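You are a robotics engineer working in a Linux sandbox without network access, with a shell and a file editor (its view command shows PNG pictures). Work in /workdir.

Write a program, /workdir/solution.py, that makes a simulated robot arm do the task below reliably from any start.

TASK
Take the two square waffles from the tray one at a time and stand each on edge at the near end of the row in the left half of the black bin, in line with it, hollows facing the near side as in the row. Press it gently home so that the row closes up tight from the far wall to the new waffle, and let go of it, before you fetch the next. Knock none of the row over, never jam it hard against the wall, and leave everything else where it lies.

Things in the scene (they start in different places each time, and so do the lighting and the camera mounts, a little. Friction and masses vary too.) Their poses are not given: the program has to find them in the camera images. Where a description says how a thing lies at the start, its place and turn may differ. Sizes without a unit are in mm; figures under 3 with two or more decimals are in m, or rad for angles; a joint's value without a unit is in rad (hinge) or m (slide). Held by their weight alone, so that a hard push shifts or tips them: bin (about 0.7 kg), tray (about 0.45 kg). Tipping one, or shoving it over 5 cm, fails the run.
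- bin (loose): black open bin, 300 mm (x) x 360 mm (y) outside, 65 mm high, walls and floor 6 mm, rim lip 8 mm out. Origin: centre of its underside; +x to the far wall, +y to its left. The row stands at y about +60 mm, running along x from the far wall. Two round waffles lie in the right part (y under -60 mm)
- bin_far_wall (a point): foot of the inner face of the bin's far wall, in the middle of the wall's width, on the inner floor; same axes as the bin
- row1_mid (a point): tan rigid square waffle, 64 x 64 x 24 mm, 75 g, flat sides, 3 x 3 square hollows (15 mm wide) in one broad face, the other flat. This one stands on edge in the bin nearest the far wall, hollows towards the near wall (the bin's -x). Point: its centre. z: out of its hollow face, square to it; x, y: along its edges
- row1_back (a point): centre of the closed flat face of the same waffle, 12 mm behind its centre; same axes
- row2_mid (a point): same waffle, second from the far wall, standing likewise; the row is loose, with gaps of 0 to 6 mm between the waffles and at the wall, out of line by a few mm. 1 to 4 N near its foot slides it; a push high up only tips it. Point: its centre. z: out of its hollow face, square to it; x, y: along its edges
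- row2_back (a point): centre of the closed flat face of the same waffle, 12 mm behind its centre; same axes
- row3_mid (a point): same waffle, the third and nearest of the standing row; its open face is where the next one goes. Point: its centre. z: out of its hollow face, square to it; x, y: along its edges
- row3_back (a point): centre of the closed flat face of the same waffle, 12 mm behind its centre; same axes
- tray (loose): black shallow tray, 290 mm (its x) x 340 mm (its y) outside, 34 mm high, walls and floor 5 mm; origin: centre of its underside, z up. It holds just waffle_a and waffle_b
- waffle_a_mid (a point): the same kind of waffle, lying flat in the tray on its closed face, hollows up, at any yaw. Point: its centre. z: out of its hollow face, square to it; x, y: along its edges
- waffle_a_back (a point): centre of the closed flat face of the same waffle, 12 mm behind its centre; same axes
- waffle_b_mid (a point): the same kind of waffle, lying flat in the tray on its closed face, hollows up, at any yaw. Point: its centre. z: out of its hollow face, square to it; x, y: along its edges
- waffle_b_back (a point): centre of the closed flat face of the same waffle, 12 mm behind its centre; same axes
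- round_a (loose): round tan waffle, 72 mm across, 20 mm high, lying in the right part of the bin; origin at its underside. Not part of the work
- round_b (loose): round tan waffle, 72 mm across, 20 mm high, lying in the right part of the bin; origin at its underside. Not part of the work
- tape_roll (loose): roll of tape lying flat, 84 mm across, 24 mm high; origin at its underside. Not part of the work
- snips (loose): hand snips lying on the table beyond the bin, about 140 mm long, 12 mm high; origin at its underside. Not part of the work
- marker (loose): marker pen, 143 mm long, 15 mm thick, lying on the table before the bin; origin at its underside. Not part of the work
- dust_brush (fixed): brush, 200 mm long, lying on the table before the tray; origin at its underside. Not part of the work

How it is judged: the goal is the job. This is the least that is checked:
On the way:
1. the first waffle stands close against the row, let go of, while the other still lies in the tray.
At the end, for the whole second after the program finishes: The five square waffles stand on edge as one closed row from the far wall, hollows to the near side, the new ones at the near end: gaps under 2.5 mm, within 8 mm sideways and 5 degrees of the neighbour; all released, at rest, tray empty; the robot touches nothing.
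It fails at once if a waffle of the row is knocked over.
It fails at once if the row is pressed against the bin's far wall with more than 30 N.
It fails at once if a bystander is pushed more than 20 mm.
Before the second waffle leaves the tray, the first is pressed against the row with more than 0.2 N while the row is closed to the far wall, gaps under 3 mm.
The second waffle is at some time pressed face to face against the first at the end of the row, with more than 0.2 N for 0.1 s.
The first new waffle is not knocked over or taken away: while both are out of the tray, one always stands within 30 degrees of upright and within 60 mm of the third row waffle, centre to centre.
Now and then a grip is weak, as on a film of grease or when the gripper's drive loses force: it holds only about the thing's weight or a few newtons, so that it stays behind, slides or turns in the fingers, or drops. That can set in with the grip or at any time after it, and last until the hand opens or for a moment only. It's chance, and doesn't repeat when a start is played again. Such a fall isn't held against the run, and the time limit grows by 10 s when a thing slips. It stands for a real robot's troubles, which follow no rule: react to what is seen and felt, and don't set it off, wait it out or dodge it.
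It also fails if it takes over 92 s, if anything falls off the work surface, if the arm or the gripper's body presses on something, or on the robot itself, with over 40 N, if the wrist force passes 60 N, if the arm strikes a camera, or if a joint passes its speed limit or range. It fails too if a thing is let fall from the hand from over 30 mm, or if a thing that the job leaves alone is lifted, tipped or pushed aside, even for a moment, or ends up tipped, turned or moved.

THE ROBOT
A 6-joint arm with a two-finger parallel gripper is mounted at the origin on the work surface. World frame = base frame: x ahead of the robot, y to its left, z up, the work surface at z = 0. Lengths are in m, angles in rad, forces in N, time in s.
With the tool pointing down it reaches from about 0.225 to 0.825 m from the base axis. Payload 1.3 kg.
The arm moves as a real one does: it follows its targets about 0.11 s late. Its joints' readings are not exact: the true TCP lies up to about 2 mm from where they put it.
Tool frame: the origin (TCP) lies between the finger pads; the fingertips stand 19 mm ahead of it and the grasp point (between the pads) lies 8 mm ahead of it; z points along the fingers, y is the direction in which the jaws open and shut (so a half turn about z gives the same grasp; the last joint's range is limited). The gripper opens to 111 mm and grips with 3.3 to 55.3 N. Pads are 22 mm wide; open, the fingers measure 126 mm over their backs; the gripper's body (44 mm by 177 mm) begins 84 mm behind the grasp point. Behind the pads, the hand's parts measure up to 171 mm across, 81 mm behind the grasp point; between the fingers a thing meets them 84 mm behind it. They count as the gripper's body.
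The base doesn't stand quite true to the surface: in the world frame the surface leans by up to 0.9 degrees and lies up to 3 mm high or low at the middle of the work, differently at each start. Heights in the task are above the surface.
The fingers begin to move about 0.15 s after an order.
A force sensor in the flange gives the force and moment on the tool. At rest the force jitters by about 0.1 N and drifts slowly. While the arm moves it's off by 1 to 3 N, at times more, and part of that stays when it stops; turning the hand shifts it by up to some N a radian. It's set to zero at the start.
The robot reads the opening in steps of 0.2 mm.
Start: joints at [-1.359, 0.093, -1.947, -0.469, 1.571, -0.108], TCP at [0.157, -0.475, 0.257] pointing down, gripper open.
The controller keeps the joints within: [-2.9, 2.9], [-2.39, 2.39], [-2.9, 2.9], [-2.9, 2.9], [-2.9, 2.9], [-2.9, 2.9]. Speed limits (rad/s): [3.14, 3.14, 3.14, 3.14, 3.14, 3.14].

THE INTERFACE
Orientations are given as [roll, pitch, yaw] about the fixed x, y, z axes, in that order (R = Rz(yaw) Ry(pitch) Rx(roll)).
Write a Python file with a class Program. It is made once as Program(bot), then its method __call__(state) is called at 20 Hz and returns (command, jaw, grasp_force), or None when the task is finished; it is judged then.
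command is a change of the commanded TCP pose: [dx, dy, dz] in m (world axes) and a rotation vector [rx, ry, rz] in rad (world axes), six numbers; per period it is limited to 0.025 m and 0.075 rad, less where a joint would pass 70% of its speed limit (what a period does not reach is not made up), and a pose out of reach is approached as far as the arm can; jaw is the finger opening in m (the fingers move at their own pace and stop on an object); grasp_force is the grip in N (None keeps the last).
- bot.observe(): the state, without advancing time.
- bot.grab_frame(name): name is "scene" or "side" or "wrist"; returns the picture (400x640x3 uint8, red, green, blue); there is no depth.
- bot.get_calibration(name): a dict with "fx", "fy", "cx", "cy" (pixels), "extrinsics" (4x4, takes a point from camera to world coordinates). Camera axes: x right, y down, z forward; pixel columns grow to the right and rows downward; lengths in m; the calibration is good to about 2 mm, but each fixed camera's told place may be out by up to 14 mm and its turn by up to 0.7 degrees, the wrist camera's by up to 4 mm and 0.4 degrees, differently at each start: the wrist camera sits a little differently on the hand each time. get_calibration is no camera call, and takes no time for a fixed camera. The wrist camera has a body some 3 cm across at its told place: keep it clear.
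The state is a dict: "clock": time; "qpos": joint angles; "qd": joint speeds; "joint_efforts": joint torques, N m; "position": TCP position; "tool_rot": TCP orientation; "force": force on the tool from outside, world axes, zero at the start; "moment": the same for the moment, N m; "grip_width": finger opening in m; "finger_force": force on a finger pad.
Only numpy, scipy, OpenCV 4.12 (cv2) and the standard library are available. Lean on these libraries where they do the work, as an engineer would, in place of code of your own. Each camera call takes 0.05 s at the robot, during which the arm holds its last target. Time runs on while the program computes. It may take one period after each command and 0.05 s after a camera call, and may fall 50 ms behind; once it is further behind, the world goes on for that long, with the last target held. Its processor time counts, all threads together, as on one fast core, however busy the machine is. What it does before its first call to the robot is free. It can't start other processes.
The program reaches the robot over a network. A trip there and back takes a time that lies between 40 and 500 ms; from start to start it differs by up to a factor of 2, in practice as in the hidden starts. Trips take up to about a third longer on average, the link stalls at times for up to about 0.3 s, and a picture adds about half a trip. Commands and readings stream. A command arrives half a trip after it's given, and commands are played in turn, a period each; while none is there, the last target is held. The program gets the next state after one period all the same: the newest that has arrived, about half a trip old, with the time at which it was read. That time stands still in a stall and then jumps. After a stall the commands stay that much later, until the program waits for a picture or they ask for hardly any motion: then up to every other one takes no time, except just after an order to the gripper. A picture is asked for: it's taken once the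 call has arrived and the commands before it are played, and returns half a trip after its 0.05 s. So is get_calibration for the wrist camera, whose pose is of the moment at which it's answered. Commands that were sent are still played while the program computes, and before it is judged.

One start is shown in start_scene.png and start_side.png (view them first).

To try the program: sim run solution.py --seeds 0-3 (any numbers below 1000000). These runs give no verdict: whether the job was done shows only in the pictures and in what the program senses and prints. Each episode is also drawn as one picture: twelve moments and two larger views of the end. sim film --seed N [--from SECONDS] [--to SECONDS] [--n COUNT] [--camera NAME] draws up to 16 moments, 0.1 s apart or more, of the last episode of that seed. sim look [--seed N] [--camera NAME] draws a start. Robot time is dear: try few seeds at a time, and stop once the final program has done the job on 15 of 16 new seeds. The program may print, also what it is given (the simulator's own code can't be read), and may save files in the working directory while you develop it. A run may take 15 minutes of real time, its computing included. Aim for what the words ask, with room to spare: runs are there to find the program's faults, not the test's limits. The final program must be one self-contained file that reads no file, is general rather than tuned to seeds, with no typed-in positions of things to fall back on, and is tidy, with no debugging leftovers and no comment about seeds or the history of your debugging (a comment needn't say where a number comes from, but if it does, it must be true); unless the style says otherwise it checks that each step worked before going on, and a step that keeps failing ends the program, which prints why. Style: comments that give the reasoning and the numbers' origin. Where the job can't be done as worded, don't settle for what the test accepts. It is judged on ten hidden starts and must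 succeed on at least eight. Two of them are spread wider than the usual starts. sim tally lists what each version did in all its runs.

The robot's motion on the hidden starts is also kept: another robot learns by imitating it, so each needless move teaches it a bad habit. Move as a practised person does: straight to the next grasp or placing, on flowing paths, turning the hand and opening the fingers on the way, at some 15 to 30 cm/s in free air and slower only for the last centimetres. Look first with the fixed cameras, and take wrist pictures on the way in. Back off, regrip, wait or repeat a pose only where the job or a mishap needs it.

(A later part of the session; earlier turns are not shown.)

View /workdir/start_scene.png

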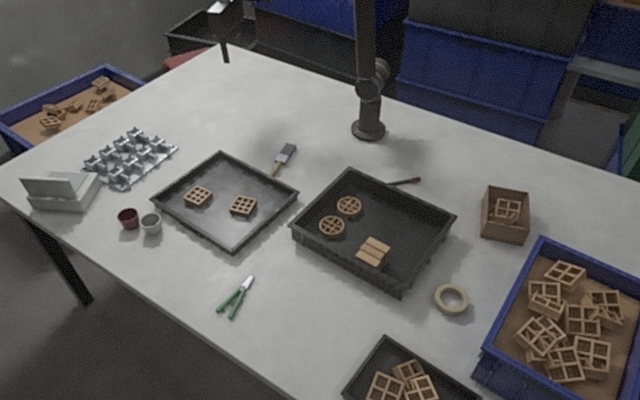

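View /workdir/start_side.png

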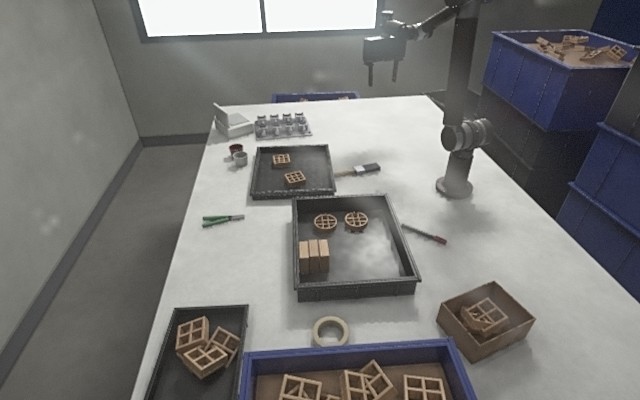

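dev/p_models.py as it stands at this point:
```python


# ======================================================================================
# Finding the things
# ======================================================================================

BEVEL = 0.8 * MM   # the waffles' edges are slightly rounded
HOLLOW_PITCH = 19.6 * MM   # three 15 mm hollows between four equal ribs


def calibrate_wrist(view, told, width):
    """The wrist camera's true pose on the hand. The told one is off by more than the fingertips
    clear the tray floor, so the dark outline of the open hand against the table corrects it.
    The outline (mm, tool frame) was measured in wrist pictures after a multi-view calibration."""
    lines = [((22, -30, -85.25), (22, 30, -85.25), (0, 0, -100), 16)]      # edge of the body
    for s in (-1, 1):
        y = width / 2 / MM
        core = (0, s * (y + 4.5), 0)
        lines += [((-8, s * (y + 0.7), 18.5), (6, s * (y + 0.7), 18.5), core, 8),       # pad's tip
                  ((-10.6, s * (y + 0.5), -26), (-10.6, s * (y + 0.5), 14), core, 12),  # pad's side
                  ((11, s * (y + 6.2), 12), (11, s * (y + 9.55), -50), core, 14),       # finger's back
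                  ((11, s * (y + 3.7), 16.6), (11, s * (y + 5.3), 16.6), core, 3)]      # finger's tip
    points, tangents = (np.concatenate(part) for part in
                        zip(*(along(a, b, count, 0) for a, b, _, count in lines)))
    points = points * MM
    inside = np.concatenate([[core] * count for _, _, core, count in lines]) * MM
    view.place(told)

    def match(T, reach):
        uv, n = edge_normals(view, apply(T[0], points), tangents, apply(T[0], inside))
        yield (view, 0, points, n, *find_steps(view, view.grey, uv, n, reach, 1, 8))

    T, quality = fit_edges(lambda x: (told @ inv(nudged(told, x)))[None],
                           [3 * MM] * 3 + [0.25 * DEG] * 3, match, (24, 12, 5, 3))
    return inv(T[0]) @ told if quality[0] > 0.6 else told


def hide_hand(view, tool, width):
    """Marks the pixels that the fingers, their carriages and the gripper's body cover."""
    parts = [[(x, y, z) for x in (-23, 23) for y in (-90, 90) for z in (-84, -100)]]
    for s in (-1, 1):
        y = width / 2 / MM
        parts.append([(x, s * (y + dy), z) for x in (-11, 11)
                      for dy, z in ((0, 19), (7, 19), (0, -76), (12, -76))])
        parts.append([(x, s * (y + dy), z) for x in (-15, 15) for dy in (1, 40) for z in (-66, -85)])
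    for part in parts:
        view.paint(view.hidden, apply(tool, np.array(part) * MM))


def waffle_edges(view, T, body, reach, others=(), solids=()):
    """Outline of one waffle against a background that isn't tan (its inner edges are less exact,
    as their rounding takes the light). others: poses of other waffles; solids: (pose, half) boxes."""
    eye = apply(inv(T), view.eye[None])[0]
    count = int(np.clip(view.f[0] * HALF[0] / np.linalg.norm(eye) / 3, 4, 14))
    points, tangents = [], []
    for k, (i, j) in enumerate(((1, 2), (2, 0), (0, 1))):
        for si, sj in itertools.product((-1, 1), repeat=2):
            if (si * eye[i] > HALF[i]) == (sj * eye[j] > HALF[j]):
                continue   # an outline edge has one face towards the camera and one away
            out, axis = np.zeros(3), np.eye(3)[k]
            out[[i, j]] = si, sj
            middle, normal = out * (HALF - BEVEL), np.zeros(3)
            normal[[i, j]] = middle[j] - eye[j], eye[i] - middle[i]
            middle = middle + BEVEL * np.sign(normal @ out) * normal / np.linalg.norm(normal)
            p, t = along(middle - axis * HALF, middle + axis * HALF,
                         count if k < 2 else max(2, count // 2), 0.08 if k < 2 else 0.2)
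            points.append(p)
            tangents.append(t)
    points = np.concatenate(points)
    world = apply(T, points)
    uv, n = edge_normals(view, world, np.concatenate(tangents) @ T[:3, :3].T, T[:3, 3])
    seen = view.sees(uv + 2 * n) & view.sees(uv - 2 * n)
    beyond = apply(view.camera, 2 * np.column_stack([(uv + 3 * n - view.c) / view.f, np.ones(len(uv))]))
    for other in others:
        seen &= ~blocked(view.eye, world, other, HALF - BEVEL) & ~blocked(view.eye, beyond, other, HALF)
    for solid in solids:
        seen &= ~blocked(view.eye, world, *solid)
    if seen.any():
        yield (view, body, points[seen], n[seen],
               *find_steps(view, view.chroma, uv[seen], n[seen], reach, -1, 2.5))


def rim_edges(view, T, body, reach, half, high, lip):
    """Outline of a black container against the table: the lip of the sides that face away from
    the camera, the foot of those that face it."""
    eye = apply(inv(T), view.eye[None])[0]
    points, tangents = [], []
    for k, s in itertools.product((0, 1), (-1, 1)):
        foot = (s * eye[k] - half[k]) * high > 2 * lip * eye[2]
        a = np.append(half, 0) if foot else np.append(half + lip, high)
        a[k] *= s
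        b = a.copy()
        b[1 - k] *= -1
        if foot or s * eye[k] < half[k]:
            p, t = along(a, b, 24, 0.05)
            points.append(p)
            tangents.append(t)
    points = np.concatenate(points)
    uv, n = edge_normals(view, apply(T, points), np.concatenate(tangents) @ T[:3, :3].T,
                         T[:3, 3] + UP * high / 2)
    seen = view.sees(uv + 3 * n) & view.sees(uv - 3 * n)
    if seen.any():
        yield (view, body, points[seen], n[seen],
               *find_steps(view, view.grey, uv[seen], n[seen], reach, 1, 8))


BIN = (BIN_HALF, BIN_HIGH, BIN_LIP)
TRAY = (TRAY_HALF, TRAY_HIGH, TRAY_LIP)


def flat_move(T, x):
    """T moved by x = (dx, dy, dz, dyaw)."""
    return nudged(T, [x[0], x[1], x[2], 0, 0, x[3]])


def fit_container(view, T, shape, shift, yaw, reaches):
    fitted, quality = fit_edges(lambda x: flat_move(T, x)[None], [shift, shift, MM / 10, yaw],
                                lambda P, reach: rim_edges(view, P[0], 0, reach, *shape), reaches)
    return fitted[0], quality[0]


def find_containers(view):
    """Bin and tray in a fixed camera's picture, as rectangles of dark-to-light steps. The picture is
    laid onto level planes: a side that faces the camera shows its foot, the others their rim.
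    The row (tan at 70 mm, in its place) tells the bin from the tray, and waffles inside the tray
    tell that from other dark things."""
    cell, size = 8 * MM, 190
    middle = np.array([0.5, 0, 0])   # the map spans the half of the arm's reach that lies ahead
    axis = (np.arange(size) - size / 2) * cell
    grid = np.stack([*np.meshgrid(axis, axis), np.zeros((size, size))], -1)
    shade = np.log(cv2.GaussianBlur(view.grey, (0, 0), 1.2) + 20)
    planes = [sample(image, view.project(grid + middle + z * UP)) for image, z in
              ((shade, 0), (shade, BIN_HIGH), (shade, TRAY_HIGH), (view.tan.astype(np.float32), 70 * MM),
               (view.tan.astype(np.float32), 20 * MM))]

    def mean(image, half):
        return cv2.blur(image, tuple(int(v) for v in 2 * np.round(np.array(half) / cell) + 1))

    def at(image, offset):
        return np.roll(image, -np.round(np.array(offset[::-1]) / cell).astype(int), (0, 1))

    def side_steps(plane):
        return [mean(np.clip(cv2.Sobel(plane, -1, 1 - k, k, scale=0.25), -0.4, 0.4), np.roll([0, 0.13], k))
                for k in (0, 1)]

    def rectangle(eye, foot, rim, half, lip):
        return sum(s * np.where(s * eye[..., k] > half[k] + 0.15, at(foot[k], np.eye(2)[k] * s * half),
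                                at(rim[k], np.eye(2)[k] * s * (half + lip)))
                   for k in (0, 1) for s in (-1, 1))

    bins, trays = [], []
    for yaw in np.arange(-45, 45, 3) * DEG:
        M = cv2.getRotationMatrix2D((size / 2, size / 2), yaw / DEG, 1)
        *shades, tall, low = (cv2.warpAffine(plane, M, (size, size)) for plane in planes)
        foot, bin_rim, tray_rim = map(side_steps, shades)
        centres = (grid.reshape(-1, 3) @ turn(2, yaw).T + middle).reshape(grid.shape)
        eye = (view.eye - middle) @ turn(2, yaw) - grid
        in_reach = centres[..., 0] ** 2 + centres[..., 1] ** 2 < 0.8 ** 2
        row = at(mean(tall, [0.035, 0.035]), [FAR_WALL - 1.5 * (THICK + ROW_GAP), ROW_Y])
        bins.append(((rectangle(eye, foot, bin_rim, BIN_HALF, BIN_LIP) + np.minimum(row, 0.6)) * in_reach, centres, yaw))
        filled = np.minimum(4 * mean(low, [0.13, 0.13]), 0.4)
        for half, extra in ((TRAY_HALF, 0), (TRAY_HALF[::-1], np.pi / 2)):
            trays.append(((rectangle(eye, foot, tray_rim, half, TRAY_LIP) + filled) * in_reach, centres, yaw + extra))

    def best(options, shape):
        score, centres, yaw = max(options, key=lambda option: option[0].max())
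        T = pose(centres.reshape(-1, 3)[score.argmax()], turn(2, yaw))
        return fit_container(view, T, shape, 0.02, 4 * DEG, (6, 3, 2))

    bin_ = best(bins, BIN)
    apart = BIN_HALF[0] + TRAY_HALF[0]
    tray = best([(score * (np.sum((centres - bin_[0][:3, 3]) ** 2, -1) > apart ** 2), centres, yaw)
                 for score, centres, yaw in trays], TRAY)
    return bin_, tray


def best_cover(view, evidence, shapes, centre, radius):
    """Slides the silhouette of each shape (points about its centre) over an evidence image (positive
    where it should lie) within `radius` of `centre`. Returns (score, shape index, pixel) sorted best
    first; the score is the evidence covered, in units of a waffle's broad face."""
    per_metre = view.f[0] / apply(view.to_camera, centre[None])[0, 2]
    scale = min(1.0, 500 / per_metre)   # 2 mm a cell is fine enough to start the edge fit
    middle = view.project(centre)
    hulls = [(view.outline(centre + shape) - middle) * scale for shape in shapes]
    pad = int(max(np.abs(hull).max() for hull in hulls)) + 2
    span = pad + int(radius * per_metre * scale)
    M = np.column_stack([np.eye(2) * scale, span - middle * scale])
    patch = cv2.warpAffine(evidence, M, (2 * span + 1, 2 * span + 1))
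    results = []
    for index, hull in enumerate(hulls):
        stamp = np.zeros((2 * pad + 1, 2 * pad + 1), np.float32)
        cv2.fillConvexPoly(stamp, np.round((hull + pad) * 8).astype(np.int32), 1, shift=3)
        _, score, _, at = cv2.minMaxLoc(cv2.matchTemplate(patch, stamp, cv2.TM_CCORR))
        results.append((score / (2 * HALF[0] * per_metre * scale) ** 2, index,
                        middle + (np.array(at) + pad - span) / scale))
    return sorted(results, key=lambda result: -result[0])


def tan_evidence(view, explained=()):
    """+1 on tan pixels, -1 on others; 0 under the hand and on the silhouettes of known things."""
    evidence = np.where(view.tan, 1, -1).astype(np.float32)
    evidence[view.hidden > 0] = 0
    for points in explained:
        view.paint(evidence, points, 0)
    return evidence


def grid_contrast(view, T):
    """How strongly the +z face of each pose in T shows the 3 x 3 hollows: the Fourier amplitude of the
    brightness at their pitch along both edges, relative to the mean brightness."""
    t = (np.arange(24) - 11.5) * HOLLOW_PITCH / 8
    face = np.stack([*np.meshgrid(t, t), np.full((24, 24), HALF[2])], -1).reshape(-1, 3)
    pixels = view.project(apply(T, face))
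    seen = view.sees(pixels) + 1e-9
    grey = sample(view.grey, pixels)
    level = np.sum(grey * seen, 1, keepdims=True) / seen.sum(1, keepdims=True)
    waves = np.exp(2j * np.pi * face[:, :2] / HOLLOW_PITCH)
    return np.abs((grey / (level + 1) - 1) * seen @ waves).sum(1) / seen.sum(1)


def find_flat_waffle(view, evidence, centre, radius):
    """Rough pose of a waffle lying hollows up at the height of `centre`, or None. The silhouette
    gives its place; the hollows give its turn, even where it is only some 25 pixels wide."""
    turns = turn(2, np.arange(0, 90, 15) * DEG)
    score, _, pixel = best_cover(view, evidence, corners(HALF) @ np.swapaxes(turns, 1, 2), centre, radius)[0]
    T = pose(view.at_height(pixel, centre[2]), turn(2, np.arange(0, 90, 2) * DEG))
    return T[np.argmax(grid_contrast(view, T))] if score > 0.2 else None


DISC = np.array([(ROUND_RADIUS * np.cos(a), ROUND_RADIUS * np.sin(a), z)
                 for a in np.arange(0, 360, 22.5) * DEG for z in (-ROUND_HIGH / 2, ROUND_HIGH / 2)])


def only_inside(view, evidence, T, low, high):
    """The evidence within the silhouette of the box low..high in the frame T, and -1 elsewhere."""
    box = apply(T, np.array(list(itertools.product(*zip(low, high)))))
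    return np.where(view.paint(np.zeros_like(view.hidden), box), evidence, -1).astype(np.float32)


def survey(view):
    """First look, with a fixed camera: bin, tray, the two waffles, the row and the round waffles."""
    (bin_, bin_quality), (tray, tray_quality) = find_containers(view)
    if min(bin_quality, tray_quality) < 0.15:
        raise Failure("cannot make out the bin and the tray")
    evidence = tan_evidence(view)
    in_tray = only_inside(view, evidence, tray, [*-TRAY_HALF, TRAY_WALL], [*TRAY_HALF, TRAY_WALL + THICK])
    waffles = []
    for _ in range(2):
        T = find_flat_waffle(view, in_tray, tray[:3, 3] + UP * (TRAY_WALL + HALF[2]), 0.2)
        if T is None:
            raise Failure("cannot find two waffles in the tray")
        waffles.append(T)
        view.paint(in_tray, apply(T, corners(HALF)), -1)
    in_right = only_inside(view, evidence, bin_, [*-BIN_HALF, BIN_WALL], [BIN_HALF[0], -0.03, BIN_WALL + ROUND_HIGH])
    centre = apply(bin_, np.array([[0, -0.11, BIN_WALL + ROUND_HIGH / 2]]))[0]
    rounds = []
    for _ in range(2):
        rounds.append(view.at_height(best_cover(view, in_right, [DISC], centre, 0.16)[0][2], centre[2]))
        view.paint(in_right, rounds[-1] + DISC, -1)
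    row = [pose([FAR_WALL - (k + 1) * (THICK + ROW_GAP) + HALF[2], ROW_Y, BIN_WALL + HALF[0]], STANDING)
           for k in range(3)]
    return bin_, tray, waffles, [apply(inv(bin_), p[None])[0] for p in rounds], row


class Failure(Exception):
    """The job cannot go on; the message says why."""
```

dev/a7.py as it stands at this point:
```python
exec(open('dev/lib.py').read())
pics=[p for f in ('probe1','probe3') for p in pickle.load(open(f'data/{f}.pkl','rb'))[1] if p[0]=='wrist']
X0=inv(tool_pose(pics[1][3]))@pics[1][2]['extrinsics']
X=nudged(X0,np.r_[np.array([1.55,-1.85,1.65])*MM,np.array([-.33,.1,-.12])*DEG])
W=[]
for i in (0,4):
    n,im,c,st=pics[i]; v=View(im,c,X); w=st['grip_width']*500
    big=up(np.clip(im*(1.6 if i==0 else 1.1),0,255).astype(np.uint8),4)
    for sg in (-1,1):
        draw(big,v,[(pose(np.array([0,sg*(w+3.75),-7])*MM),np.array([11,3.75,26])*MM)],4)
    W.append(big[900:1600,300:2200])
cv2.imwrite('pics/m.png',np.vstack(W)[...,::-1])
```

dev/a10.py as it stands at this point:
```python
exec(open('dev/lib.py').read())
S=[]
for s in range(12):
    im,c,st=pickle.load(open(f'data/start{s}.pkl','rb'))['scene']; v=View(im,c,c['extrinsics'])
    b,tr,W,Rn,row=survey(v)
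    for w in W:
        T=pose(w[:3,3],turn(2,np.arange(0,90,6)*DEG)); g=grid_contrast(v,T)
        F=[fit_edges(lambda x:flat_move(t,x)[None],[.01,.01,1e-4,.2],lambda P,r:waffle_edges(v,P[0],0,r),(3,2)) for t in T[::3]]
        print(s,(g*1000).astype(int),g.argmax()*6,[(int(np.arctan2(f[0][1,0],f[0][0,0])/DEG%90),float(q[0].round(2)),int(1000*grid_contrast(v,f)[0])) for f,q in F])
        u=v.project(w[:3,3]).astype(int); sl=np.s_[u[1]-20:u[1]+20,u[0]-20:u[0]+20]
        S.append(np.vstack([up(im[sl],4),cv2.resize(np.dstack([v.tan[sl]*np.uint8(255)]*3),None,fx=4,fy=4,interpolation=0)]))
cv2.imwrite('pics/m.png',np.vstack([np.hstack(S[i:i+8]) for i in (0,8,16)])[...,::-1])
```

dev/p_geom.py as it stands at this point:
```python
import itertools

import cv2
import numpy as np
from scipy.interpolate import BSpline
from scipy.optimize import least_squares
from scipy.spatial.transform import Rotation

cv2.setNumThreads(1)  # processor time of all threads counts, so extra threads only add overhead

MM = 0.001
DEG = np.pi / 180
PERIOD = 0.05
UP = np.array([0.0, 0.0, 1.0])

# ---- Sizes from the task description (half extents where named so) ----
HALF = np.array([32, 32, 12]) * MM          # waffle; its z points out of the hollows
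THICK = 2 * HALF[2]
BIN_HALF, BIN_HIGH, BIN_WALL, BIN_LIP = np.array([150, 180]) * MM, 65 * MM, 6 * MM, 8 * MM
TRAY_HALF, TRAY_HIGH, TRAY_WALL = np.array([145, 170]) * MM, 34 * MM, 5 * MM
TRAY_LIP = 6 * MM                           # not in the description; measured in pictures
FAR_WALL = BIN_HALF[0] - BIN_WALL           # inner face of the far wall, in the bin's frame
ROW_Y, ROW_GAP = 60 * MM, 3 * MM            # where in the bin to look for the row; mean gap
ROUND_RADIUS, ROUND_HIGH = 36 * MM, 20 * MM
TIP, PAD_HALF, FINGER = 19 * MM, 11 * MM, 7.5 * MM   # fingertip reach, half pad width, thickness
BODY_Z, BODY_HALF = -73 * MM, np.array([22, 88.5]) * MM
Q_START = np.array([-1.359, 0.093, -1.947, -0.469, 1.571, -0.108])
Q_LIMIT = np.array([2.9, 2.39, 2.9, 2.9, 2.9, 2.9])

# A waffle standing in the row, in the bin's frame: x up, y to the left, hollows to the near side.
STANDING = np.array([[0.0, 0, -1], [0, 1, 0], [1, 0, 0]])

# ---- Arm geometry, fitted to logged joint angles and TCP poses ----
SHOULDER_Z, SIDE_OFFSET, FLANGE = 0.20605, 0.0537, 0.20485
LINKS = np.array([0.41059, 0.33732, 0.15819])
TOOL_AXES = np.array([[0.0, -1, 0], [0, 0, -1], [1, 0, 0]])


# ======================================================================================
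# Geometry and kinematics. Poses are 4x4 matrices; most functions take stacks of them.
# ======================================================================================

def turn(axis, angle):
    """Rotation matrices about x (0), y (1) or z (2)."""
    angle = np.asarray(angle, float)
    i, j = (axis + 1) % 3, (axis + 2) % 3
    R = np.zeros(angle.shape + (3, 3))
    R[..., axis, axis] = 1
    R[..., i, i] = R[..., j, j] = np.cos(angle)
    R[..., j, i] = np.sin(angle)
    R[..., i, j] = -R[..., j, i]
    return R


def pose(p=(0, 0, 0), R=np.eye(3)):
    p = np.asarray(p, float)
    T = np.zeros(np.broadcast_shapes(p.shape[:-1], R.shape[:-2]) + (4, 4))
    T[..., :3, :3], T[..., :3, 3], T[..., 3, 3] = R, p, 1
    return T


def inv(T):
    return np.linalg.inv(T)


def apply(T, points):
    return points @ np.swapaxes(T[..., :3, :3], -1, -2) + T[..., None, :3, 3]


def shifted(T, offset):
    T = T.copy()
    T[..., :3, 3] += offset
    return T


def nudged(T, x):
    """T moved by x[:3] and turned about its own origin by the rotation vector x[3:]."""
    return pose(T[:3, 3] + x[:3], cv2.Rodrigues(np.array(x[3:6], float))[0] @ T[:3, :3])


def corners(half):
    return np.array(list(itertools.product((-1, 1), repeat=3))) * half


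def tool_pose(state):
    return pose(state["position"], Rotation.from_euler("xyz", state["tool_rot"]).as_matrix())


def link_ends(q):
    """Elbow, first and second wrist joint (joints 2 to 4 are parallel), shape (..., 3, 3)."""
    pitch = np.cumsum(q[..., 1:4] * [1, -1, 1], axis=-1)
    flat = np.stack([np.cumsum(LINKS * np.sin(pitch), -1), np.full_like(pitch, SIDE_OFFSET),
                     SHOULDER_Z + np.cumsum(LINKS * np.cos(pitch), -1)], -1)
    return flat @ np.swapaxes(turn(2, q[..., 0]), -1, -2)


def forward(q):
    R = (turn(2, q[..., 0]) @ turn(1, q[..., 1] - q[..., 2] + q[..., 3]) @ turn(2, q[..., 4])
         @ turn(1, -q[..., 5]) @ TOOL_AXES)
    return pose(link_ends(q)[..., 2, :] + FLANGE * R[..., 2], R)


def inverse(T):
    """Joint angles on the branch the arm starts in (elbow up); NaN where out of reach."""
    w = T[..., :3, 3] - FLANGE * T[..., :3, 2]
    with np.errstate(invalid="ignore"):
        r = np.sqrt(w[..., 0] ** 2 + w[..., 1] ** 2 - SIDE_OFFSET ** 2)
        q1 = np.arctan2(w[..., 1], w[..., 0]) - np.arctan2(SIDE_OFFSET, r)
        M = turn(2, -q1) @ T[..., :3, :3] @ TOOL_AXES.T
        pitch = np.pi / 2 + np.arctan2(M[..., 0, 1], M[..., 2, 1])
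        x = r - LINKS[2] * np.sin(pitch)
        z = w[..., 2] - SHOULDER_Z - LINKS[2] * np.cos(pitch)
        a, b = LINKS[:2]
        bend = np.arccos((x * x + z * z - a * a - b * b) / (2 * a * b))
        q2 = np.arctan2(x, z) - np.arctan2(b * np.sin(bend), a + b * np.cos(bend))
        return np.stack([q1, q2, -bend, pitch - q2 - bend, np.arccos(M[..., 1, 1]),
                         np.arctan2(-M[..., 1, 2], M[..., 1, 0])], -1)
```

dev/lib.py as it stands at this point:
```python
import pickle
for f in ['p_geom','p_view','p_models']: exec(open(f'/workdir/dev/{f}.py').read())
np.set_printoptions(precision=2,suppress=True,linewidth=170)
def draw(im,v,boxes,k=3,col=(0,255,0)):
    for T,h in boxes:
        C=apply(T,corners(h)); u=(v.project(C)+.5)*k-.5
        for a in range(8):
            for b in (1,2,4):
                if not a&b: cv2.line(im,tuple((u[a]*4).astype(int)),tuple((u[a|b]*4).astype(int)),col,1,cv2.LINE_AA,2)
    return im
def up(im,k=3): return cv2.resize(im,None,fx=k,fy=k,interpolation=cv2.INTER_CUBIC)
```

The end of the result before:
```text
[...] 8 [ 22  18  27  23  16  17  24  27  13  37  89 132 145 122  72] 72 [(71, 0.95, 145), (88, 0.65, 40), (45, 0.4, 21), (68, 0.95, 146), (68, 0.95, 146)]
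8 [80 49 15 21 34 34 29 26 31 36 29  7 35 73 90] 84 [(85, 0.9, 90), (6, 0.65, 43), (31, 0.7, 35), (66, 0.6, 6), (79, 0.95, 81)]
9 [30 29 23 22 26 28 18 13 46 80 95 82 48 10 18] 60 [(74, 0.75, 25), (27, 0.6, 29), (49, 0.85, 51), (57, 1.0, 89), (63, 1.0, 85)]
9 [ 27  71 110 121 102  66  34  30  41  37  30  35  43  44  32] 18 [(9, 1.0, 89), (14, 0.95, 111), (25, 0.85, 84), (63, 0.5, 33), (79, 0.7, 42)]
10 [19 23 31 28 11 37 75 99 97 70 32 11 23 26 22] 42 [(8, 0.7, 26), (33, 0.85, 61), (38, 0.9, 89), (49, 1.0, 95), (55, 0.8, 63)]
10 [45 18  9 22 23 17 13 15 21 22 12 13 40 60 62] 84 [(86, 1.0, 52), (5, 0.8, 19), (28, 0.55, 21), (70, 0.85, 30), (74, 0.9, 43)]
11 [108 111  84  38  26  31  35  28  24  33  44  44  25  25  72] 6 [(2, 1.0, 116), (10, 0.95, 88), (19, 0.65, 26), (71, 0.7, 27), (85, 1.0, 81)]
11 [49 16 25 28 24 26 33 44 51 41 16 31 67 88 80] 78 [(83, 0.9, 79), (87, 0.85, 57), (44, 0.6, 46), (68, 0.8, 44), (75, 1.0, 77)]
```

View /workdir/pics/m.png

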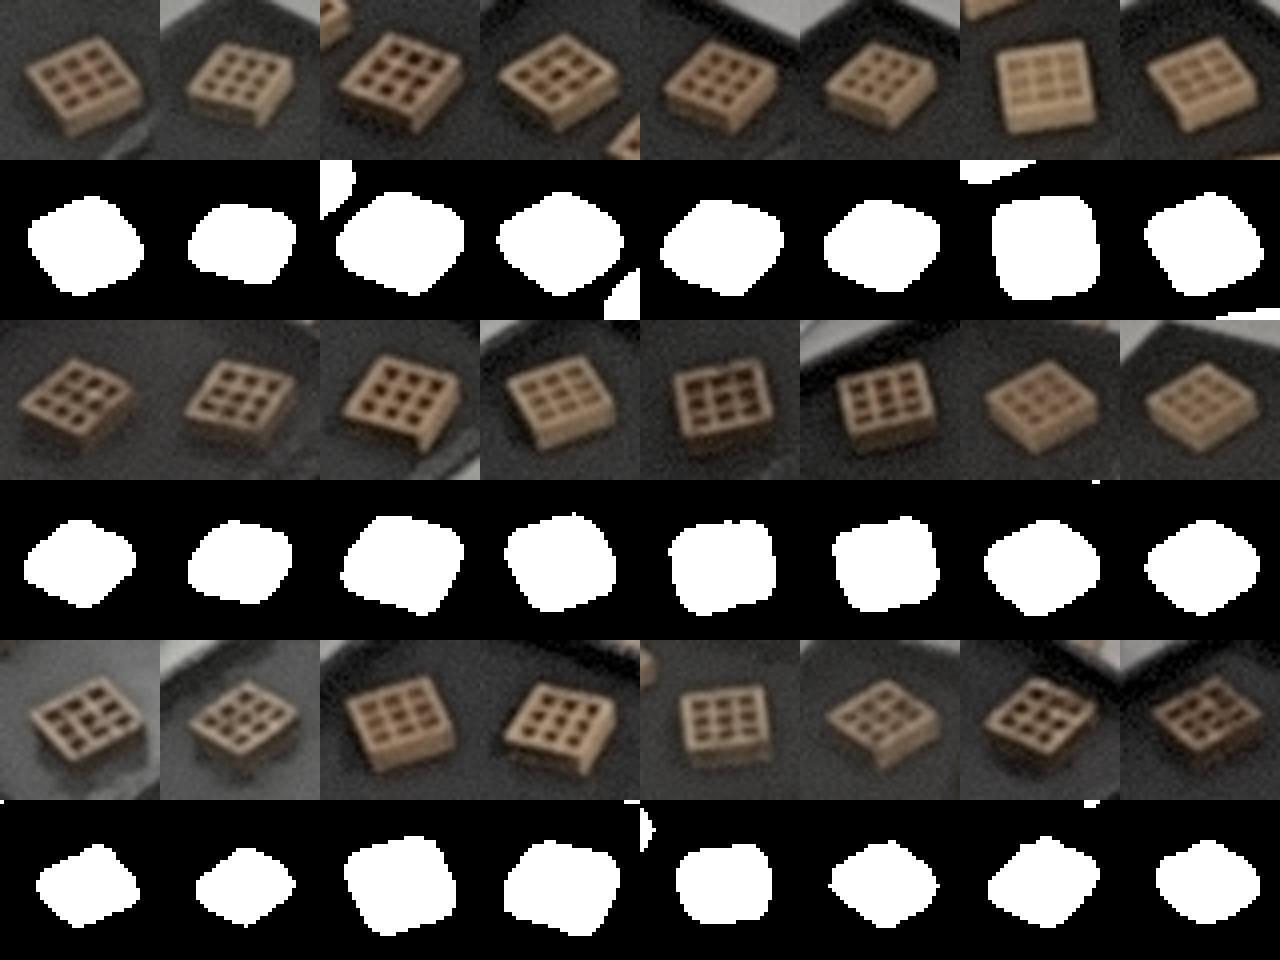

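```bash
cd /workdir; python3 - <<'E'
s=open('dev/p_models.py').read()
s=s.replace('''    evidence = np.where(view.tan, 1, -1).astype(np.float32)
''','''    # Colour bleeds past an outline; a third of the nearby peak still keeps the shaded faces in.
    share = view.chroma / np.maximum(cv2.dilate(view.chroma, np.ones((7, 7))), 1)
    evidence = np.where(view.tan, np.clip(5 * (share - 0.35), -1, 1), -1).astype(np.float32)
''')
s=s.replace('''    turns = turn(2, np.arange(0, 90, 15) * DEG)
    score, _, pixel = best_cover(view, evidence, corners(HALF) @ np.swapaxes(turns, 1, 2), centre, radius)[0]
    T = pose(view.at_height(pixel, centre[2]), turn(2, np.arange(0, 90, 2) * DEG))
''','''    yaws = np.arange(0, 90, 10) * DEG
    score, index, pixel = best_cover(view, evidence, corners(HALF) @ turn(2, -yaws), centre, radius)[0]
    T = pose(view.at_height(pixel, centre[2]), turn(2, yaws[index] + np.arange(-16, 17, 2) * DEG))
''')
s=s.replace("scale = min(1.0, 500 / per_metre)","scale = 500 / per_metre")
s=s.replace("        cv2.fillConvexPoly(stamp, np.round((hull + pad) * 8)","        cv2.fillConvexPoly(stamp, np.round((hull + pad) * 8)")
a=s.index('def survey')
s=s[:a]
open('dev/p_models.py','w').write(s)
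E
cat > dev/p_world.py <<'E'
class Failure(Exception):
    """The job cannot go on; the message says why."""


def walls(T, half, high, wall, lip):
    """Floor and walls of a container as (pose, half) boxes, the walls as thick as wall plus lip."""
    boxes = [(T @ pose(UP * wall / 2), np.append(half, wall / 2))]
    for k, s in itertools.product((0, 1), (-1, 1)):
        centre, size = UP * high / 2, np.append(half + lip, high / 2)
        centre[k], size[k] = s * (half[k] + (lip - wall) / 2), (lip + wall) / 2
        boxes.append((T @ pose(centre), size))
    return boxes


class World:
    """What is known of the things. Row and round waffles are kept in the bin's frame."""

    def __init__(self, view):
        """The first look, with a fixed camera: good to some 25 mm, as its told pose is no better."""
        (self.bin, bin_quality), (self.tray, tray_quality) = find_containers(view)
        if min(bin_quality, tray_quality) < 0.15:
            raise Failure("cannot make out the bin and the tray")
        evidence = tan_evidence(view)
        in_tray = only_inside(view, evidence, self.tray, [*-TRAY_HALF, TRAY_WALL], [*TRAY_HALF, TRAY_HIGH])
        self.loose = []
        for _ in range(2):
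            T = find_flat_waffle(view, in_tray, self.tray[:3, 3] + UP * (TRAY_WALL + HALF[2]), 0.19)
            if T is None:
                raise Failure("cannot find two waffles in the tray")
            self.loose.append(T)
            view.paint(in_tray, apply(T, corners(HALF)), -1)
        in_right = only_inside(view, evidence, self.bin, [*-BIN_HALF, BIN_WALL],
                               [BIN_HALF[0], -0.03, BIN_WALL + ROUND_HIGH])
        centre = (self.bin @ [0, -BIN_HALF[1] / 2, BIN_WALL + ROUND_HIGH / 2, 1])[:3]
        self.rounds = []
        for _ in range(2):
            p = view.at_height(best_cover(view, in_right, [DISC], centre, 0.16)[0][2], centre[2])
            self.rounds.append(inv(self.bin) @ pose(p))
            view.paint(in_right, p + DISC, -1)
        self.row = [pose([FAR_WALL - (k + 1) * (THICK + ROW_GAP) + HALF[2], ROW_Y, BIN_WALL + HALF[0]], STANDING)
                    for k in range(3)]
        self.bin_measured = self.tray_measured = False

    def row_poses(self):
        return [self.bin @ T for T in self.row]

    def containers(self):
        return (walls(self.bin, BIN_HALF, BIN_HIGH, BIN_WALL, BIN_LIP)
                + walls(self.tray, TRAY_HALF, TRAY_HIGH, TRAY_WALL, TRAY_LIP))

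    def solids(self):
        """Everything the hand must keep clear of, as (pose, half) boxes."""
        table = pose(UP * (min(self.bin[2, 3], self.tray[2, 3]) - 0.1)), np.array([2, 2, 0.1])
        disc = np.array([ROUND_RADIUS * 0.95, ROUND_RADIUS * 0.95, ROUND_HIGH / 2])
        return ([table] + self.containers() + [(T, HALF) for T in self.row_poses() + self.loose]
                + [(self.bin @ T, disc) for T in self.rounds])

    def silhouettes(self):
        """Point sets whose hulls cover the tan things that are accounted for."""
        return ([apply(T, corners(HALF + 2 * MM)) for T in self.row_poses() + self.loose]
                + [apply(self.bin @ T, DISC * 1.08) for T in self.rounds])

    def floor_under(self, p):
        for T, half, wall in ((self.bin, BIN_HALF, BIN_WALL), (self.tray, TRAY_HALF, TRAY_WALL)):
            if np.all(np.abs(apply(inv(T), p[None])[0, :2]) < half):
                return T[2, 3] + wall
        return (self.bin[2, 3] + self.tray[2, 3]) / 2

    def slot(self, gap=0.0):
        """Pose of the next waffle: square to the bin, in line with the row, `gap` before its end."""
        x = self.row[-1][0, 3] - THICK - gap
        y = 0.7 * self.row[-1][1, 3] + 0.3 * np.mean([T[1, 3] for T in self.row])
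        return self.bin @ pose([x, y, BIN_WALL + HALF[0]], STANDING)

    def slack(self):
        """Sum of the gaps between the far wall and the row's end."""
        return FAR_WALL - (self.row[-1][0, 3] - HALF[2]) - len(self.row) * THICK

    def measure_in_tray(self, view, guess):
        """Exact pose of a flat waffle from a wrist picture, or None. The first time, its offset from
        the guess shows the fixed camera's error, which all the other things share."""
        radius = 0.02 if self.tray_measured else 0.04
        rough = find_flat_waffle(view, tan_evidence(view), guess[:3, 3], radius)
        if rough is None:
            return None
        solids = self.containers()[1:5] + self.containers()[6:]
        (T,), (quality,) = fit_edges(lambda x: flat_move(rough, x)[None], [0.01, 0.01, 3 * MM, 0.2],
                                     lambda P, reach: waffle_edges(view, P[0], 0, reach, self.loose, solids),
                                     (8, 4, 3))
        if quality < 0.6:
            return None
        if not self.tray_measured:
            error = T[:3, 3] - guess[:3, 3]
            self.tray, self.bin = shifted(self.tray, error), shifted(self.bin, error)
            self.loose = [shifted(other, error) for other in self.loose]
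            self.tray_measured = True
        # Of the square's four equal turns, keep the one nearest the guess.
        options = T @ pose(R=turn(2, np.arange(4) * np.pi / 2))
        return options[np.argmax(options[:, :3, 0] @ guess[:3, 0])]

    def measure_row(self, view, held=()):
        """Updates the bin and the row from a wrist picture. Returns whether the fit can be trusted."""
        saved = self.bin, self.row
        if not self.bin_measured:
            block = np.concatenate([apply(T, corners(HALF)) for T in self.row_poses()])
            centre = block.mean(0)
            evidence = tan_evidence(view, [apply(T, corners(HALF)) for T in held])
            pixel = best_cover(view, evidence, [block - centre], centre, 0.04)[0][2]
            self.bin = shifted(self.bin, view.at_height(pixel, centre[2]) - centre)
        count = len(self.row)

        def poses_of(x):
            bin_ = flat_move(self.bin, x)
            moves = x[4:].reshape(count, 3)
            row = pose(np.array(self.row)[:, :3, 3] + moves * [1, 1, 0], turn(2, moves[:, 2]) @ STANDING)
            return np.concatenate([bin_ @ row, bin_[None]])

        def match(P, reach):
            for k in range(count):
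                yield from waffle_edges(view, P[k], k, reach, [*P[:k], *P[k + 1:count], *held])
            yield from rim_edges(view, P[count], count, reach, *BIN, [*P[:count], *held])

        sigma = [8 * MM, 8 * MM, 4 * MM, 1.5 * DEG] + [4 * MM, 4 * MM, 2 * DEG] * count
        P, quality = fit_edges(poses_of, sigma, match, (14, 7, 3, 3))
        if quality[count] < 0.3 or quality[count - 1] < 0.5:
            self.bin, self.row = saved
            return False
        self.bin, self.row, self.bin_measured = P[count], list(inv(P[count]) @ P[:count]), True
        return True


def measure_held(view, tool, expected, others):
    """Pose of the waffle between the fingers, or None. The pads leave it three ways to move: along the
    tool's x and z, and about its y. A wider search follows if it isn't where it was gripped."""
    def fit(start, reaches):
        local = inv(tool) @ start
        sigma = [6 * MM, MM, 6 * MM, 0.4 * DEG, 6 * DEG, 0.4 * DEG]
        (T,), (quality,) = fit_edges(lambda x: (tool @ nudged(local, x))[None], sigma,
                                     lambda P, reach: waffle_edges(view, P[0], 0, reach, others), reaches)
        return quality, T

    quality, T = fit(expected, (8, 4, 3))
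    if quality < 0.8:
        centre = expected[:3, 3]
        turns = Rotation.from_rotvec(np.arange(-80, 90, 8)[:, None] * DEG * tool[:3, 1]).as_matrix() @ expected[:3, :3]
        evidence = tan_evidence(view, [apply(other, corners(HALF)) for other in others])
        depth = apply(view.to_camera, centre[None])[0, 2]
        for _, index, pixel in best_cover(view, evidence, corners(HALF) @ np.swapaxes(turns, 1, 2), centre, 0.04)[:5]:
            p = apply(view.camera, depth * np.append((pixel - view.c) / view.f, 1)[None])[0]
            p -= tool[:3, 1] * ((p - tool[:3, 3]) @ tool[:3, 1])
            quality, T = max((quality, T), fit(pose(p, turns[index]), (14, 8, 4, 3)), key=lambda result: result[0])
    return T if quality > 0.6 else None
E
python3 - <<'E'
s=open('/workdir/dev/p_models.py').read()
s=s.replace("def rim_edges(view, T, body, reach, half, high, lip):","def rim_edges(view, T, body, reach, half, high, lip, waffles=()):")
s=s.replace("""    seen = view.sees(uv + 3 * n) & view.sees(uv - 3 * n)
""","""    seen = view.sees(uv + 3 * n) & view.sees(uv - 3 * n)
    for waffle in waffles:
        seen &= ~blocked(view.eye, apply(T, points), waffle, HALF + 3 * MM)
""")
open('/workdir/dev/p_models.py','w').write(s)
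E
cat > dev/p_plan.py <<'E'


# ======================================================================================
# Planning grasps and paths
# ======================================================================================

OPEN = 84 * MM          # 10 mm to spare on each side of a waffle
TIP_ROOM = 5 * MM       # fingertips stay this far short of the waffle's far face: floor or row
LEAN = 1.5 * DEG        # the waffle is set foot first, as a push high up would only tip the row
SKIM = 2 * MM           # height above the bin's floor while pressing, so as not to drag the bin
STANDOFF = 6 * MM       # gap to the row at which the press begins
HOVER = np.array([-45 * MM, 0, 40 * MM])   # from there back to where row and held waffle show apart
LOOK_ABOVE = 90 * MM    # height above a grasp from which its waffle is measured
CLUTTER = 50 * MM       # room kept over the table beside the containers, where other things lie


def grasps(tilts):
    """Tool poses in a waffle's frame, across two of its narrow sides, shape (tilt, side, flip, 4, 4).
    A tilt is the hand's angle from the vertical, towards the hollows, were the waffle standing: one
    grasp has to suit it both lying and standing, so near 45 degrees the hand leans equally in both."""
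    s, c = np.sin(tilts), np.cos(tilts)
    zero = np.zeros_like(s)
    z, x = np.stack([-c, zero, -s], -1), np.stack([s, zero, -c], -1)
    # The grasp point (8 mm ahead of the TCP) lies over the centre, as deep as TIP_ROOM allows.
    height = np.sign(s) * ((TIP - 8 * MM) * np.abs(s) + PAD_HALF * c + TIP_ROOM - HALF[2])
    G = pose(height[:, None] * UP - 8 * MM * z, np.stack([x, np.cross(z, x), z], -1))
    return SQUARE[None, :, None] @ G[:, None, None] @ pose(R=turn(2, [0, np.pi]))[None, None]


SQUARE = pose(R=turn(2, np.arange(4) * np.pi / 2))   # a waffle's four equal turns


class Planner:
    def __init__(self, world, camera):
        self.world, self.camera = world, camera

    def hand(self, width):
        """Points on the fingers' and the body's edges, in the tool frame."""
        y = width / 2
        fingers = [(x, s * (y + dy), z) for x in (-PAD_HALF, PAD_HALF) for s in (-1, 1)
                   for z in np.linspace(TIP, BODY_Z, 9) for dy in (0, FINGER + (TIP - z) * 0.04)]
        body = [(x, y, z) for x in (-BODY_HALF[0], BODY_HALF[0]) for y in np.linspace(-1, 1, 13) * BODY_HALF[1]
                for z in (BODY_Z, BODY_Z - 0.04)]
        return np.array(fingers + body)

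    def distances(self, tools, q, width, held=None):
        """Distance from robot (and held waffle, given in the tool frame) to each solid, per pose.
        Camera and wrist housings count as balls, whose radii come from the description and pictures."""
        local = self.hand(width)
        if held is not None:
            local = np.vstack([local, apply(held, np.array(list(itertools.product(
                np.linspace(-1, 1, 5), np.linspace(-1, 1, 5), (-1, 1)))) * HALF)])
        _, first, second = np.moveaxis(link_ends(np.nan_to_num(q)), -2, 0)
        beside = turn(2, np.nan_to_num(q[:, 0]))[:, :, 1] * SIDE_OFFSET
        balls = np.stack([apply(tools, self.camera[None, :3, 3])[:, 0], second, (first + second) / 2,
                          0.75 * first + 0.25 * second, first, first - beside], 1)
        points = np.concatenate([apply(tools, local), balls], 1).astype(np.float32)
        radii = np.append(np.zeros(len(local)), [18 * MM] + [30 * MM] * 5).astype(np.float32)
        result = []
        for T, half in self.world.solids():
            T = inv(T).astype(np.float32)
            over = np.abs(T[:3, :3] @ points.reshape(-1, 3).T + T[:3, 3:]) - half[:, None].astype(np.float32)
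            gap = np.sqrt(np.sum(np.maximum(over, 0) ** 2, 0)) + np.minimum(over.max(0), 0)
            result.append((gap.reshape(len(tools), -1) - radii).min(1))
        return np.stack(result, 1)

    def pose_cost(self, tools, width):
        """How awkward each tool pose is (about 1 for a noticeable drawback, inf if impossible), and
        its joint angles."""
        q = inverse(tools)
        # Room to the joint limits, to the stretched elbow and to the two straight-wrist poses.
        room = np.column_stack([Q_LIMIT - np.abs(q), -q[:, 2] - 0.15, np.minimum(q[:, 4], np.pi - q[:, 4]) - 0.2])
        cost = np.full(len(tools), np.inf)
        ok = np.all(room > 0.08, 1)
        if ok.any():
            gaps = self.distances(tools[ok], q[ok], width)
            eye = apply(tools[ok], self.camera[None, :3, 3])[:, 0]
            off_tray = np.any(np.abs(apply(inv(self.world.tray), eye)[:, :2]) > TRAY_HALF, 1)
            low = np.maximum(0, CLUTTER + 18 * MM - eye[:, 2] + self.world.tray[2, 3]) * off_tray
            cost[ok] = np.where(gaps.min(1) > 1.5 * MM,
                                np.sum((np.maximum(0, 16 * MM - gaps) / (7 * MM)) ** 2, 1) + (low / (6 * MM)) ** 2
                                + np.sum((np.maximum(0, 0.33 - room[ok]) / 0.12) ** 2, 1), np.inf)
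        return cost, q

    def placing(self, G):
        """Tool poses at which the grasps G (x of the waffle's frame up) hover and begin the press."""
        bin_ = self.world.bin[:3, :3]
        slot = shifted(self.world.slot(STANDOFF), UP * SKIM) @ pose(R=turn(1, -LEAN))
        return shifted(slot @ G, bin_ @ HOVER), slot @ G

    def placing_cost(self, G):
        hover, start = self.placing(G)
        (cost, q), (hover_cost, _) = self.pose_cost(start, OPEN), self.pose_cost(hover, OPEN)
        return cost + 0.3 * hover_cost, q

    def picking_cost(self, tools):
        cost, q = self.pose_cost(tools, OPEN)
        above = inverse(shifted(tools, UP * LOOK_ABOVE))
        return np.where(np.all(np.abs(above) < Q_LIMIT - 0.05, 1), cost, np.inf), q

    def direct_grasp(self, waffle, q_now):
        """The best grasp that takes the waffle straight to the row: cost, and the waffle's pose turned
        so that its x is the edge that will point up, and the tool pose in that frame."""
        flat = abs(waffle[2, 2]) > 0.9
        G = grasps(np.arange(32, 51, 3) * DEG if flat else np.arange(8, 51, 6) * DEG)[:, 0].reshape(-1, 4, 4)
        place_cost, q_place = self.placing_cost(G)
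        G, q_place, place_cost = (a[np.isfinite(place_cost)] for a in (G, q_place, place_cost))
        best = (np.inf, None, None)
        for side in waffle @ SQUARE:
            if len(G) and abs(side[2, 1]) < 0.6:   # the jaws close about level
                cost, q = self.picking_cost(side @ G)
                cost = cost + place_cost + np.nan_to_num(np.abs(q - q_now).max(1) + np.abs(q - q_place).max(1))
                if cost.min() < best[0]:
                    best = (cost.min(), side, G[cost.argmin()])
        return best

    def path(self, start, goal, width, leave=np.zeros(3), arrive=np.zeros(3), held=None, turning=(0.0, 1.0)):
        """Poses along one smooth curve that sets off along `leave`, comes in from `arrive`, and arches
        no higher than it must. The hand turns, joint-wise evenly, over the part `turning` of it."""
        u = np.linspace(0, 1, 61)
        blend = np.clip((u - turning[0]) / (turning[1] - turning[0]), 0, 1)
        blend = 0.5 * (blend + blend * blend * (3 - 2 * blend))
        q0, q1 = inverse(start), inverse(goal)
        if np.isnan(q1).any():
            raise Failure("a pose is out of reach")
        R = forward(q0 + blend[:, None] * (q1 - q0))[:, :3, :3]
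        a, b = start[:3, 3], goal[:3, 3]
        best = (-np.inf, None)
        for arch in (0, 0.02, 0.04, 0.07, 0.1, 0.14, 0.2):
            c, d = a + leave, b + arrive
            points = [a, c, (2 * c + d) / 3 + UP * arch, (c + 2 * d) / 3 + UP * arch, d, b]
            tools = pose(BSpline([0] * 4 + [1 / 3, 2 / 3] + [1] * 4, points, 3)(u), R)
            q = inverse(tools)
            if not np.all(np.abs(q) < Q_LIMIT - 0.02):
                continue
            # 20 mm of room on the way; near the ends, as much as those allow.
            gaps = self.distances(tools[::2], q[::2], width, held)
            p = tools[::2, None, :3, 3]
            wanted = np.minimum(0.02, np.minimum(gaps[0] + 0.2 * np.linalg.norm(p - a, axis=2),
                                                 gaps[-1] + 0.2 * np.linalg.norm(p - b, axis=2)))
            margin = (gaps - wanted).min()
            if margin > best[0]:
                best = (margin, tools)
            if margin > -4 * MM:
                break
        if best[0] < -15 * MM:
            raise Failure("no free path")
        return best[1]


def timed(tools, first, last, top=0.28):
    """Resamples a path to one pose per period. The speed is `first` and `last` (m/s) at its ends and
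    grows with the distance from them up to `top`; turning and joint speeds stay well within their
    limits, so that no command is clipped; it starts and stops with ramps."""
    p, R = tools[:, :3, 3], Rotation.from_matrix(tools[:, :3, :3])
    step = np.linalg.norm(np.diff(p, axis=0), axis=1)
    s = np.cumsum(step) - step / 2
    speed = np.minimum(top, np.minimum(first + 4 * s, last + 4 * (step.sum() - s)))
    needs = [step / speed, (R[1:] * R[:-1].inv()).magnitude() / 1.2,
             np.abs(np.diff(inverse(tools), axis=0)).max(1) / 1.6]
    clock = np.append(0, np.cumsum(np.linalg.norm(needs, 4, axis=0) + 1e-9))
    ramp = min(0.3, 0.1 + clock[-1])
    count = int(np.ceil((clock[-1] + ramp) / PERIOD))
    t = (np.arange(count) + 0.5) * PERIOD
    rate = np.sin(np.pi / 2 * np.minimum(1, np.minimum(t, count * PERIOD - t) / ramp)) ** 2
    when = np.minimum(np.cumsum(rate) / rate.sum(), 1) * clock[-1]
    return pose(np.column_stack([np.interp(when, clock, axis) for axis in p.T]), Slerp(clock, R)(when).as_matrix())
E
sed -i 's/import Rotation$/import Rotation, Slerp/' dev/p_geom.py
sed -i "s/\['p_geom','p_view','p_models'\]/['p_geom','p_view','p_models','p_world','p_plan']/" dev/lib.py
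cat > dev/a11.py <<'E'
exec(open('dev/lib.py').read())
import time
np.set_printoptions(legacy="1.25")
for s in range(12):
    d=pickle.load(open(f'data/start{s}.pkl','rb')); im,c,st=d['scene']
    t=time.process_time(); w=World(View(im,c,c['extrinsics'])); t1=time.process_time()-t
    X=inv(tool_pose(d['wrist'][2]))@d['wrist'][1]['extrinsics']
    pl=Planner(w,X); L=list(w.loose)
    for k in (0,1):
        w.loose=[L[1-k]]; t=time.process_time()
        cost,side,G=pl.direct_grasp(L[k],Q_START); t2=time.process_time()-t
        if side is None: print(s,k,'none'); continue
        T=side@G; hv,stt=pl.placing(G); t=time.process_time()
        P=timed(pl.path(T,hv,.064,UP*.05,UP*.04,inv(G),(.12,.95)),.05,.15); t3=time.process_time()-t
        print(s,k,L[k][:2,3],int(np.arctan2(L[k][1,0],L[k][0,0])/DEG%90),'cost',round(cost,1),'tilt',round(np.arcsin(-G[2,2])/DEG),'dir',int(np.arctan2(side[1,0],side[0,0])/DEG),'q',inverse(T),inverse(stt),'carry',len(P)/20,P[:,2,3].max().round(3),np.array([t1,t2,t3]))
E
python3 dev/a11.py
```

```text
0 0 [ 0.53 -0.13] 67 cost 6.2 tilt 38 dir -112 q [-0.65  0.71 -2.03 -0.85  2.43  1.16] [ 0.5   0.94 -2.33 -2.29  1.21  0.48] carry 3.05 0.17 [1.12 0.03 0.03]
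0 1 [ 0.43 -0.31] 16 cost 6.3 tilt 32 dir 16 q [-0.48  0.83 -1.47  0.13  0.94 -0.47] [ 0.48  0.85 -2.33 -2.11  1.27  0.49] carry 3.1 0.143 [1.12 0.03 0.02]
1 0 [ 0.58 -0.15] 6 cost 5.9 tilt 38 dir -84 q [-0.56  0.83 -1.49 -0.08  2.24  0.66] [ 0.49  0.97 -1.94 -2.    1.33  0.31] carry 3.0 0.143 [0.94 0.02 0.02]
1 1 [ 0.57 -0.26] 80 cost 6.0 tilt 41 dir -100 q [-0.74  0.84 -1.48 -0.2   2.26  0.8 ] [ 0.49  1.01 -1.94 -2.08  1.31  0.3 ] carry 3.3 0.143 [0.94 0.02 0.02]
2 0 [ 0.48 -0.16] 3 cost 6.8 tilt 41 dir 3 q [-0.31  0.79 -1.47  0.13  1.29 -0.25] [ 0.39  0.99 -2.27 -2.37  1.26  0.35] carry 2.95 0.17 [0.78 0.02 0.02]
2 1 [ 0.49 -0.32] 6 cost 6.5 tilt 41 dir -84 q [-0.83  0.86 -1.35  0.11  2.03  0.45] [ 0.39  0.99 -2.27 -2.37  1.26  0.35] carry 3.2 0.143 [0.78 0.02 0.02]
3 0 [ 0.58 -0.12] 46 cost 6.5 tilt 41 dir 46 q [-0.09  0.85 -1.43 -0.08  0.94 -0.68] [ 0.45  1.   -1.97 -2.08  1.26  0.36] carry 2.8 0.143 [0.84 0.02 0.02]
3 1 [ 0.51 -0.25] 65 cost 5.8 tilt 41 dir -114 q [-0.82  0.71 -1.87 -0.6   2.34  1.  ] [ 0.45  1.   -1.97 -2.08  1.26  0.36] carry 3.2 0.143 [0.84 0.02 0.02]
4 0 [ 0.56 -0.31] 2 cost 6.5 tilt 41 dir -88 q [-0.77  0.93 -1.23  0.1   2.12  0.57] [ 0.38  0.98 -2.2  -2.31  1.27  0.35] carry 3.2 0.143 [0.73 0.02 0.02]
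4 1 [ 0.49 -0.18] 13 cost 6.2 tilt 41 dir -76 q [-0.65  0.72 -1.66 -0.08  2.06  0.49] [ 0.38  0.98 -2.2  -2.31  1.27  0.35] carry 2.9 0.143 [0.73 0.02 0.01]
5 0 [ 0.56 -0.13] 16 cost 6.3 tilt 38 dir -74 q [-0.53  0.82 -1.47  0.03  2.15  0.53] [ 0.57  0.93 -2.14 -2.1   1.21  0.48] carry 3.05 0.17 [0.61 0.02 0.02]
5 1 [ 0.55 -0.31] 65 cost 6.2 tilt 41 dir -114 q [-0.84  0.81 -1.62 -0.42  2.33  0.97] [ 0.58  0.97 -2.13 -2.18  1.18  0.47] carry 3.45 0.143 [0.61 0.02 0.02]
6 0 [ 0.64 -0.19] 50 cost 6.3 tilt 32 dir -130 q [-0.65  0.96 -1.81 -1.28  2.58  1.66] [ 0.42  0.88 -2.11 -1.96  1.34  0.37] carry 3.15 0.143 [0.47 0.01 0.01]
6 1 [ 0.61 -0.37] 53 cost 6.0 tilt 35 dir 53 q [-0.38  1.   -1.31 -0.4   0.65 -1.15] [ 0.43  0.91 -2.11 -2.04  1.31  0.36] carry 3.25 0.143 [0.47 0.02 0.02]
7 0 [ 0.39 -0.21] 74 cost 5.8 tilt 41 dir -106 q [-0.92  0.55 -2.13 -0.5   2.22  0.72] [ 0.38  0.99 -2.09 -2.2   1.28  0.33] carry 3.1 0.143 [0.47 0.01 0.01]
7 1 [ 0.41 -0.37] 80 cost 6.3 tilt 41 dir -10 q [-0.7   0.85 -1.36  0.15  1.19 -0.36] [ 0.38  0.99 -2.09 -2.2   1.28  0.33] carry 3.25 0.143 [0.47 0.01 0.01]
8 0 [ 0.63 -0.19] 72 cost 6.1 tilt 41 dir 72 q [-0.14  0.89 -1.59 -0.71  0.73 -1.3 ] [ 0.43  0.99 -2.24 -2.36  1.32  0.29] carry 2.9 0.143 [0.45 0.01 0.01]
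8 1 [ 0.56 -0.35] 83 cost 6.5 tilt 47 dir -96 q [-0.82  0.91 -1.28 -0.07  2.11  0.7 ] [ 0.45  1.08 -2.21 -2.53  1.28  0.27] carry 3.4 0.143 [0.45 0.01 0.01]
9 0 [ 0.59 -0.25] 59 cost 6.1 tilt 41 dir 59 q [-0.24  0.87 -1.57 -0.56  0.76 -1.15] [ 0.62  0.98 -2.03 -2.1   1.2   0.44] carry 3.2 0.143 [0.48 0.01 0.01]
9 1 [ 0.49 -0.13] 16 cost 5.9 tilt 32 dir -74 q [-0.59  0.76 -1.61  0.09  2.15  0.42] [ 0.59  0.88 -2.03 -1.86  1.28  0.46] carry 3.0 0.143 [0.48 0.01 0.01]
10 0 [ 0.47 -0.18] 44 cost 6.1 tilt 38 dir 44 q [-0.19  0.69 -1.83 -0.31  0.87 -0.72] [ 0.47  0.95 -2.   -1.99  1.24  0.43] carry 2.85 0.143 [0.58 0.01 0.01]
10 1 [ 0.47 -0.3 ] 82 cost 6.0 tilt 41 dir -98 q [-0.88  0.76 -1.61 -0.14  2.16  0.62] [ 0.48  0.99 -1.99 -2.07  1.21  0.42] carry 3.3 0.143 [0.58 0.01 0.01]
11 0 [ 0.48 -0.21] 3 cost 6.7 tilt 32 dir 3 q [-0.37  0.9  -1.28  0.36  1.2  -0.24] [ 0.39  0.86 -2.26 -2.08  1.31  0.41] carry 2.9 0.143 [0.46 0.01 0.01]
11 1 [ 0.51 -0.36] 80 cost 6.4 tilt 41 dir -100 q [-0.91  0.87 -1.36 -0.01  2.17  0.63] [ 0.41  0.98 -2.26 -2.35  1.24  0.39] carry 3.35 0.143 [0.46 0.01 0.01]
```

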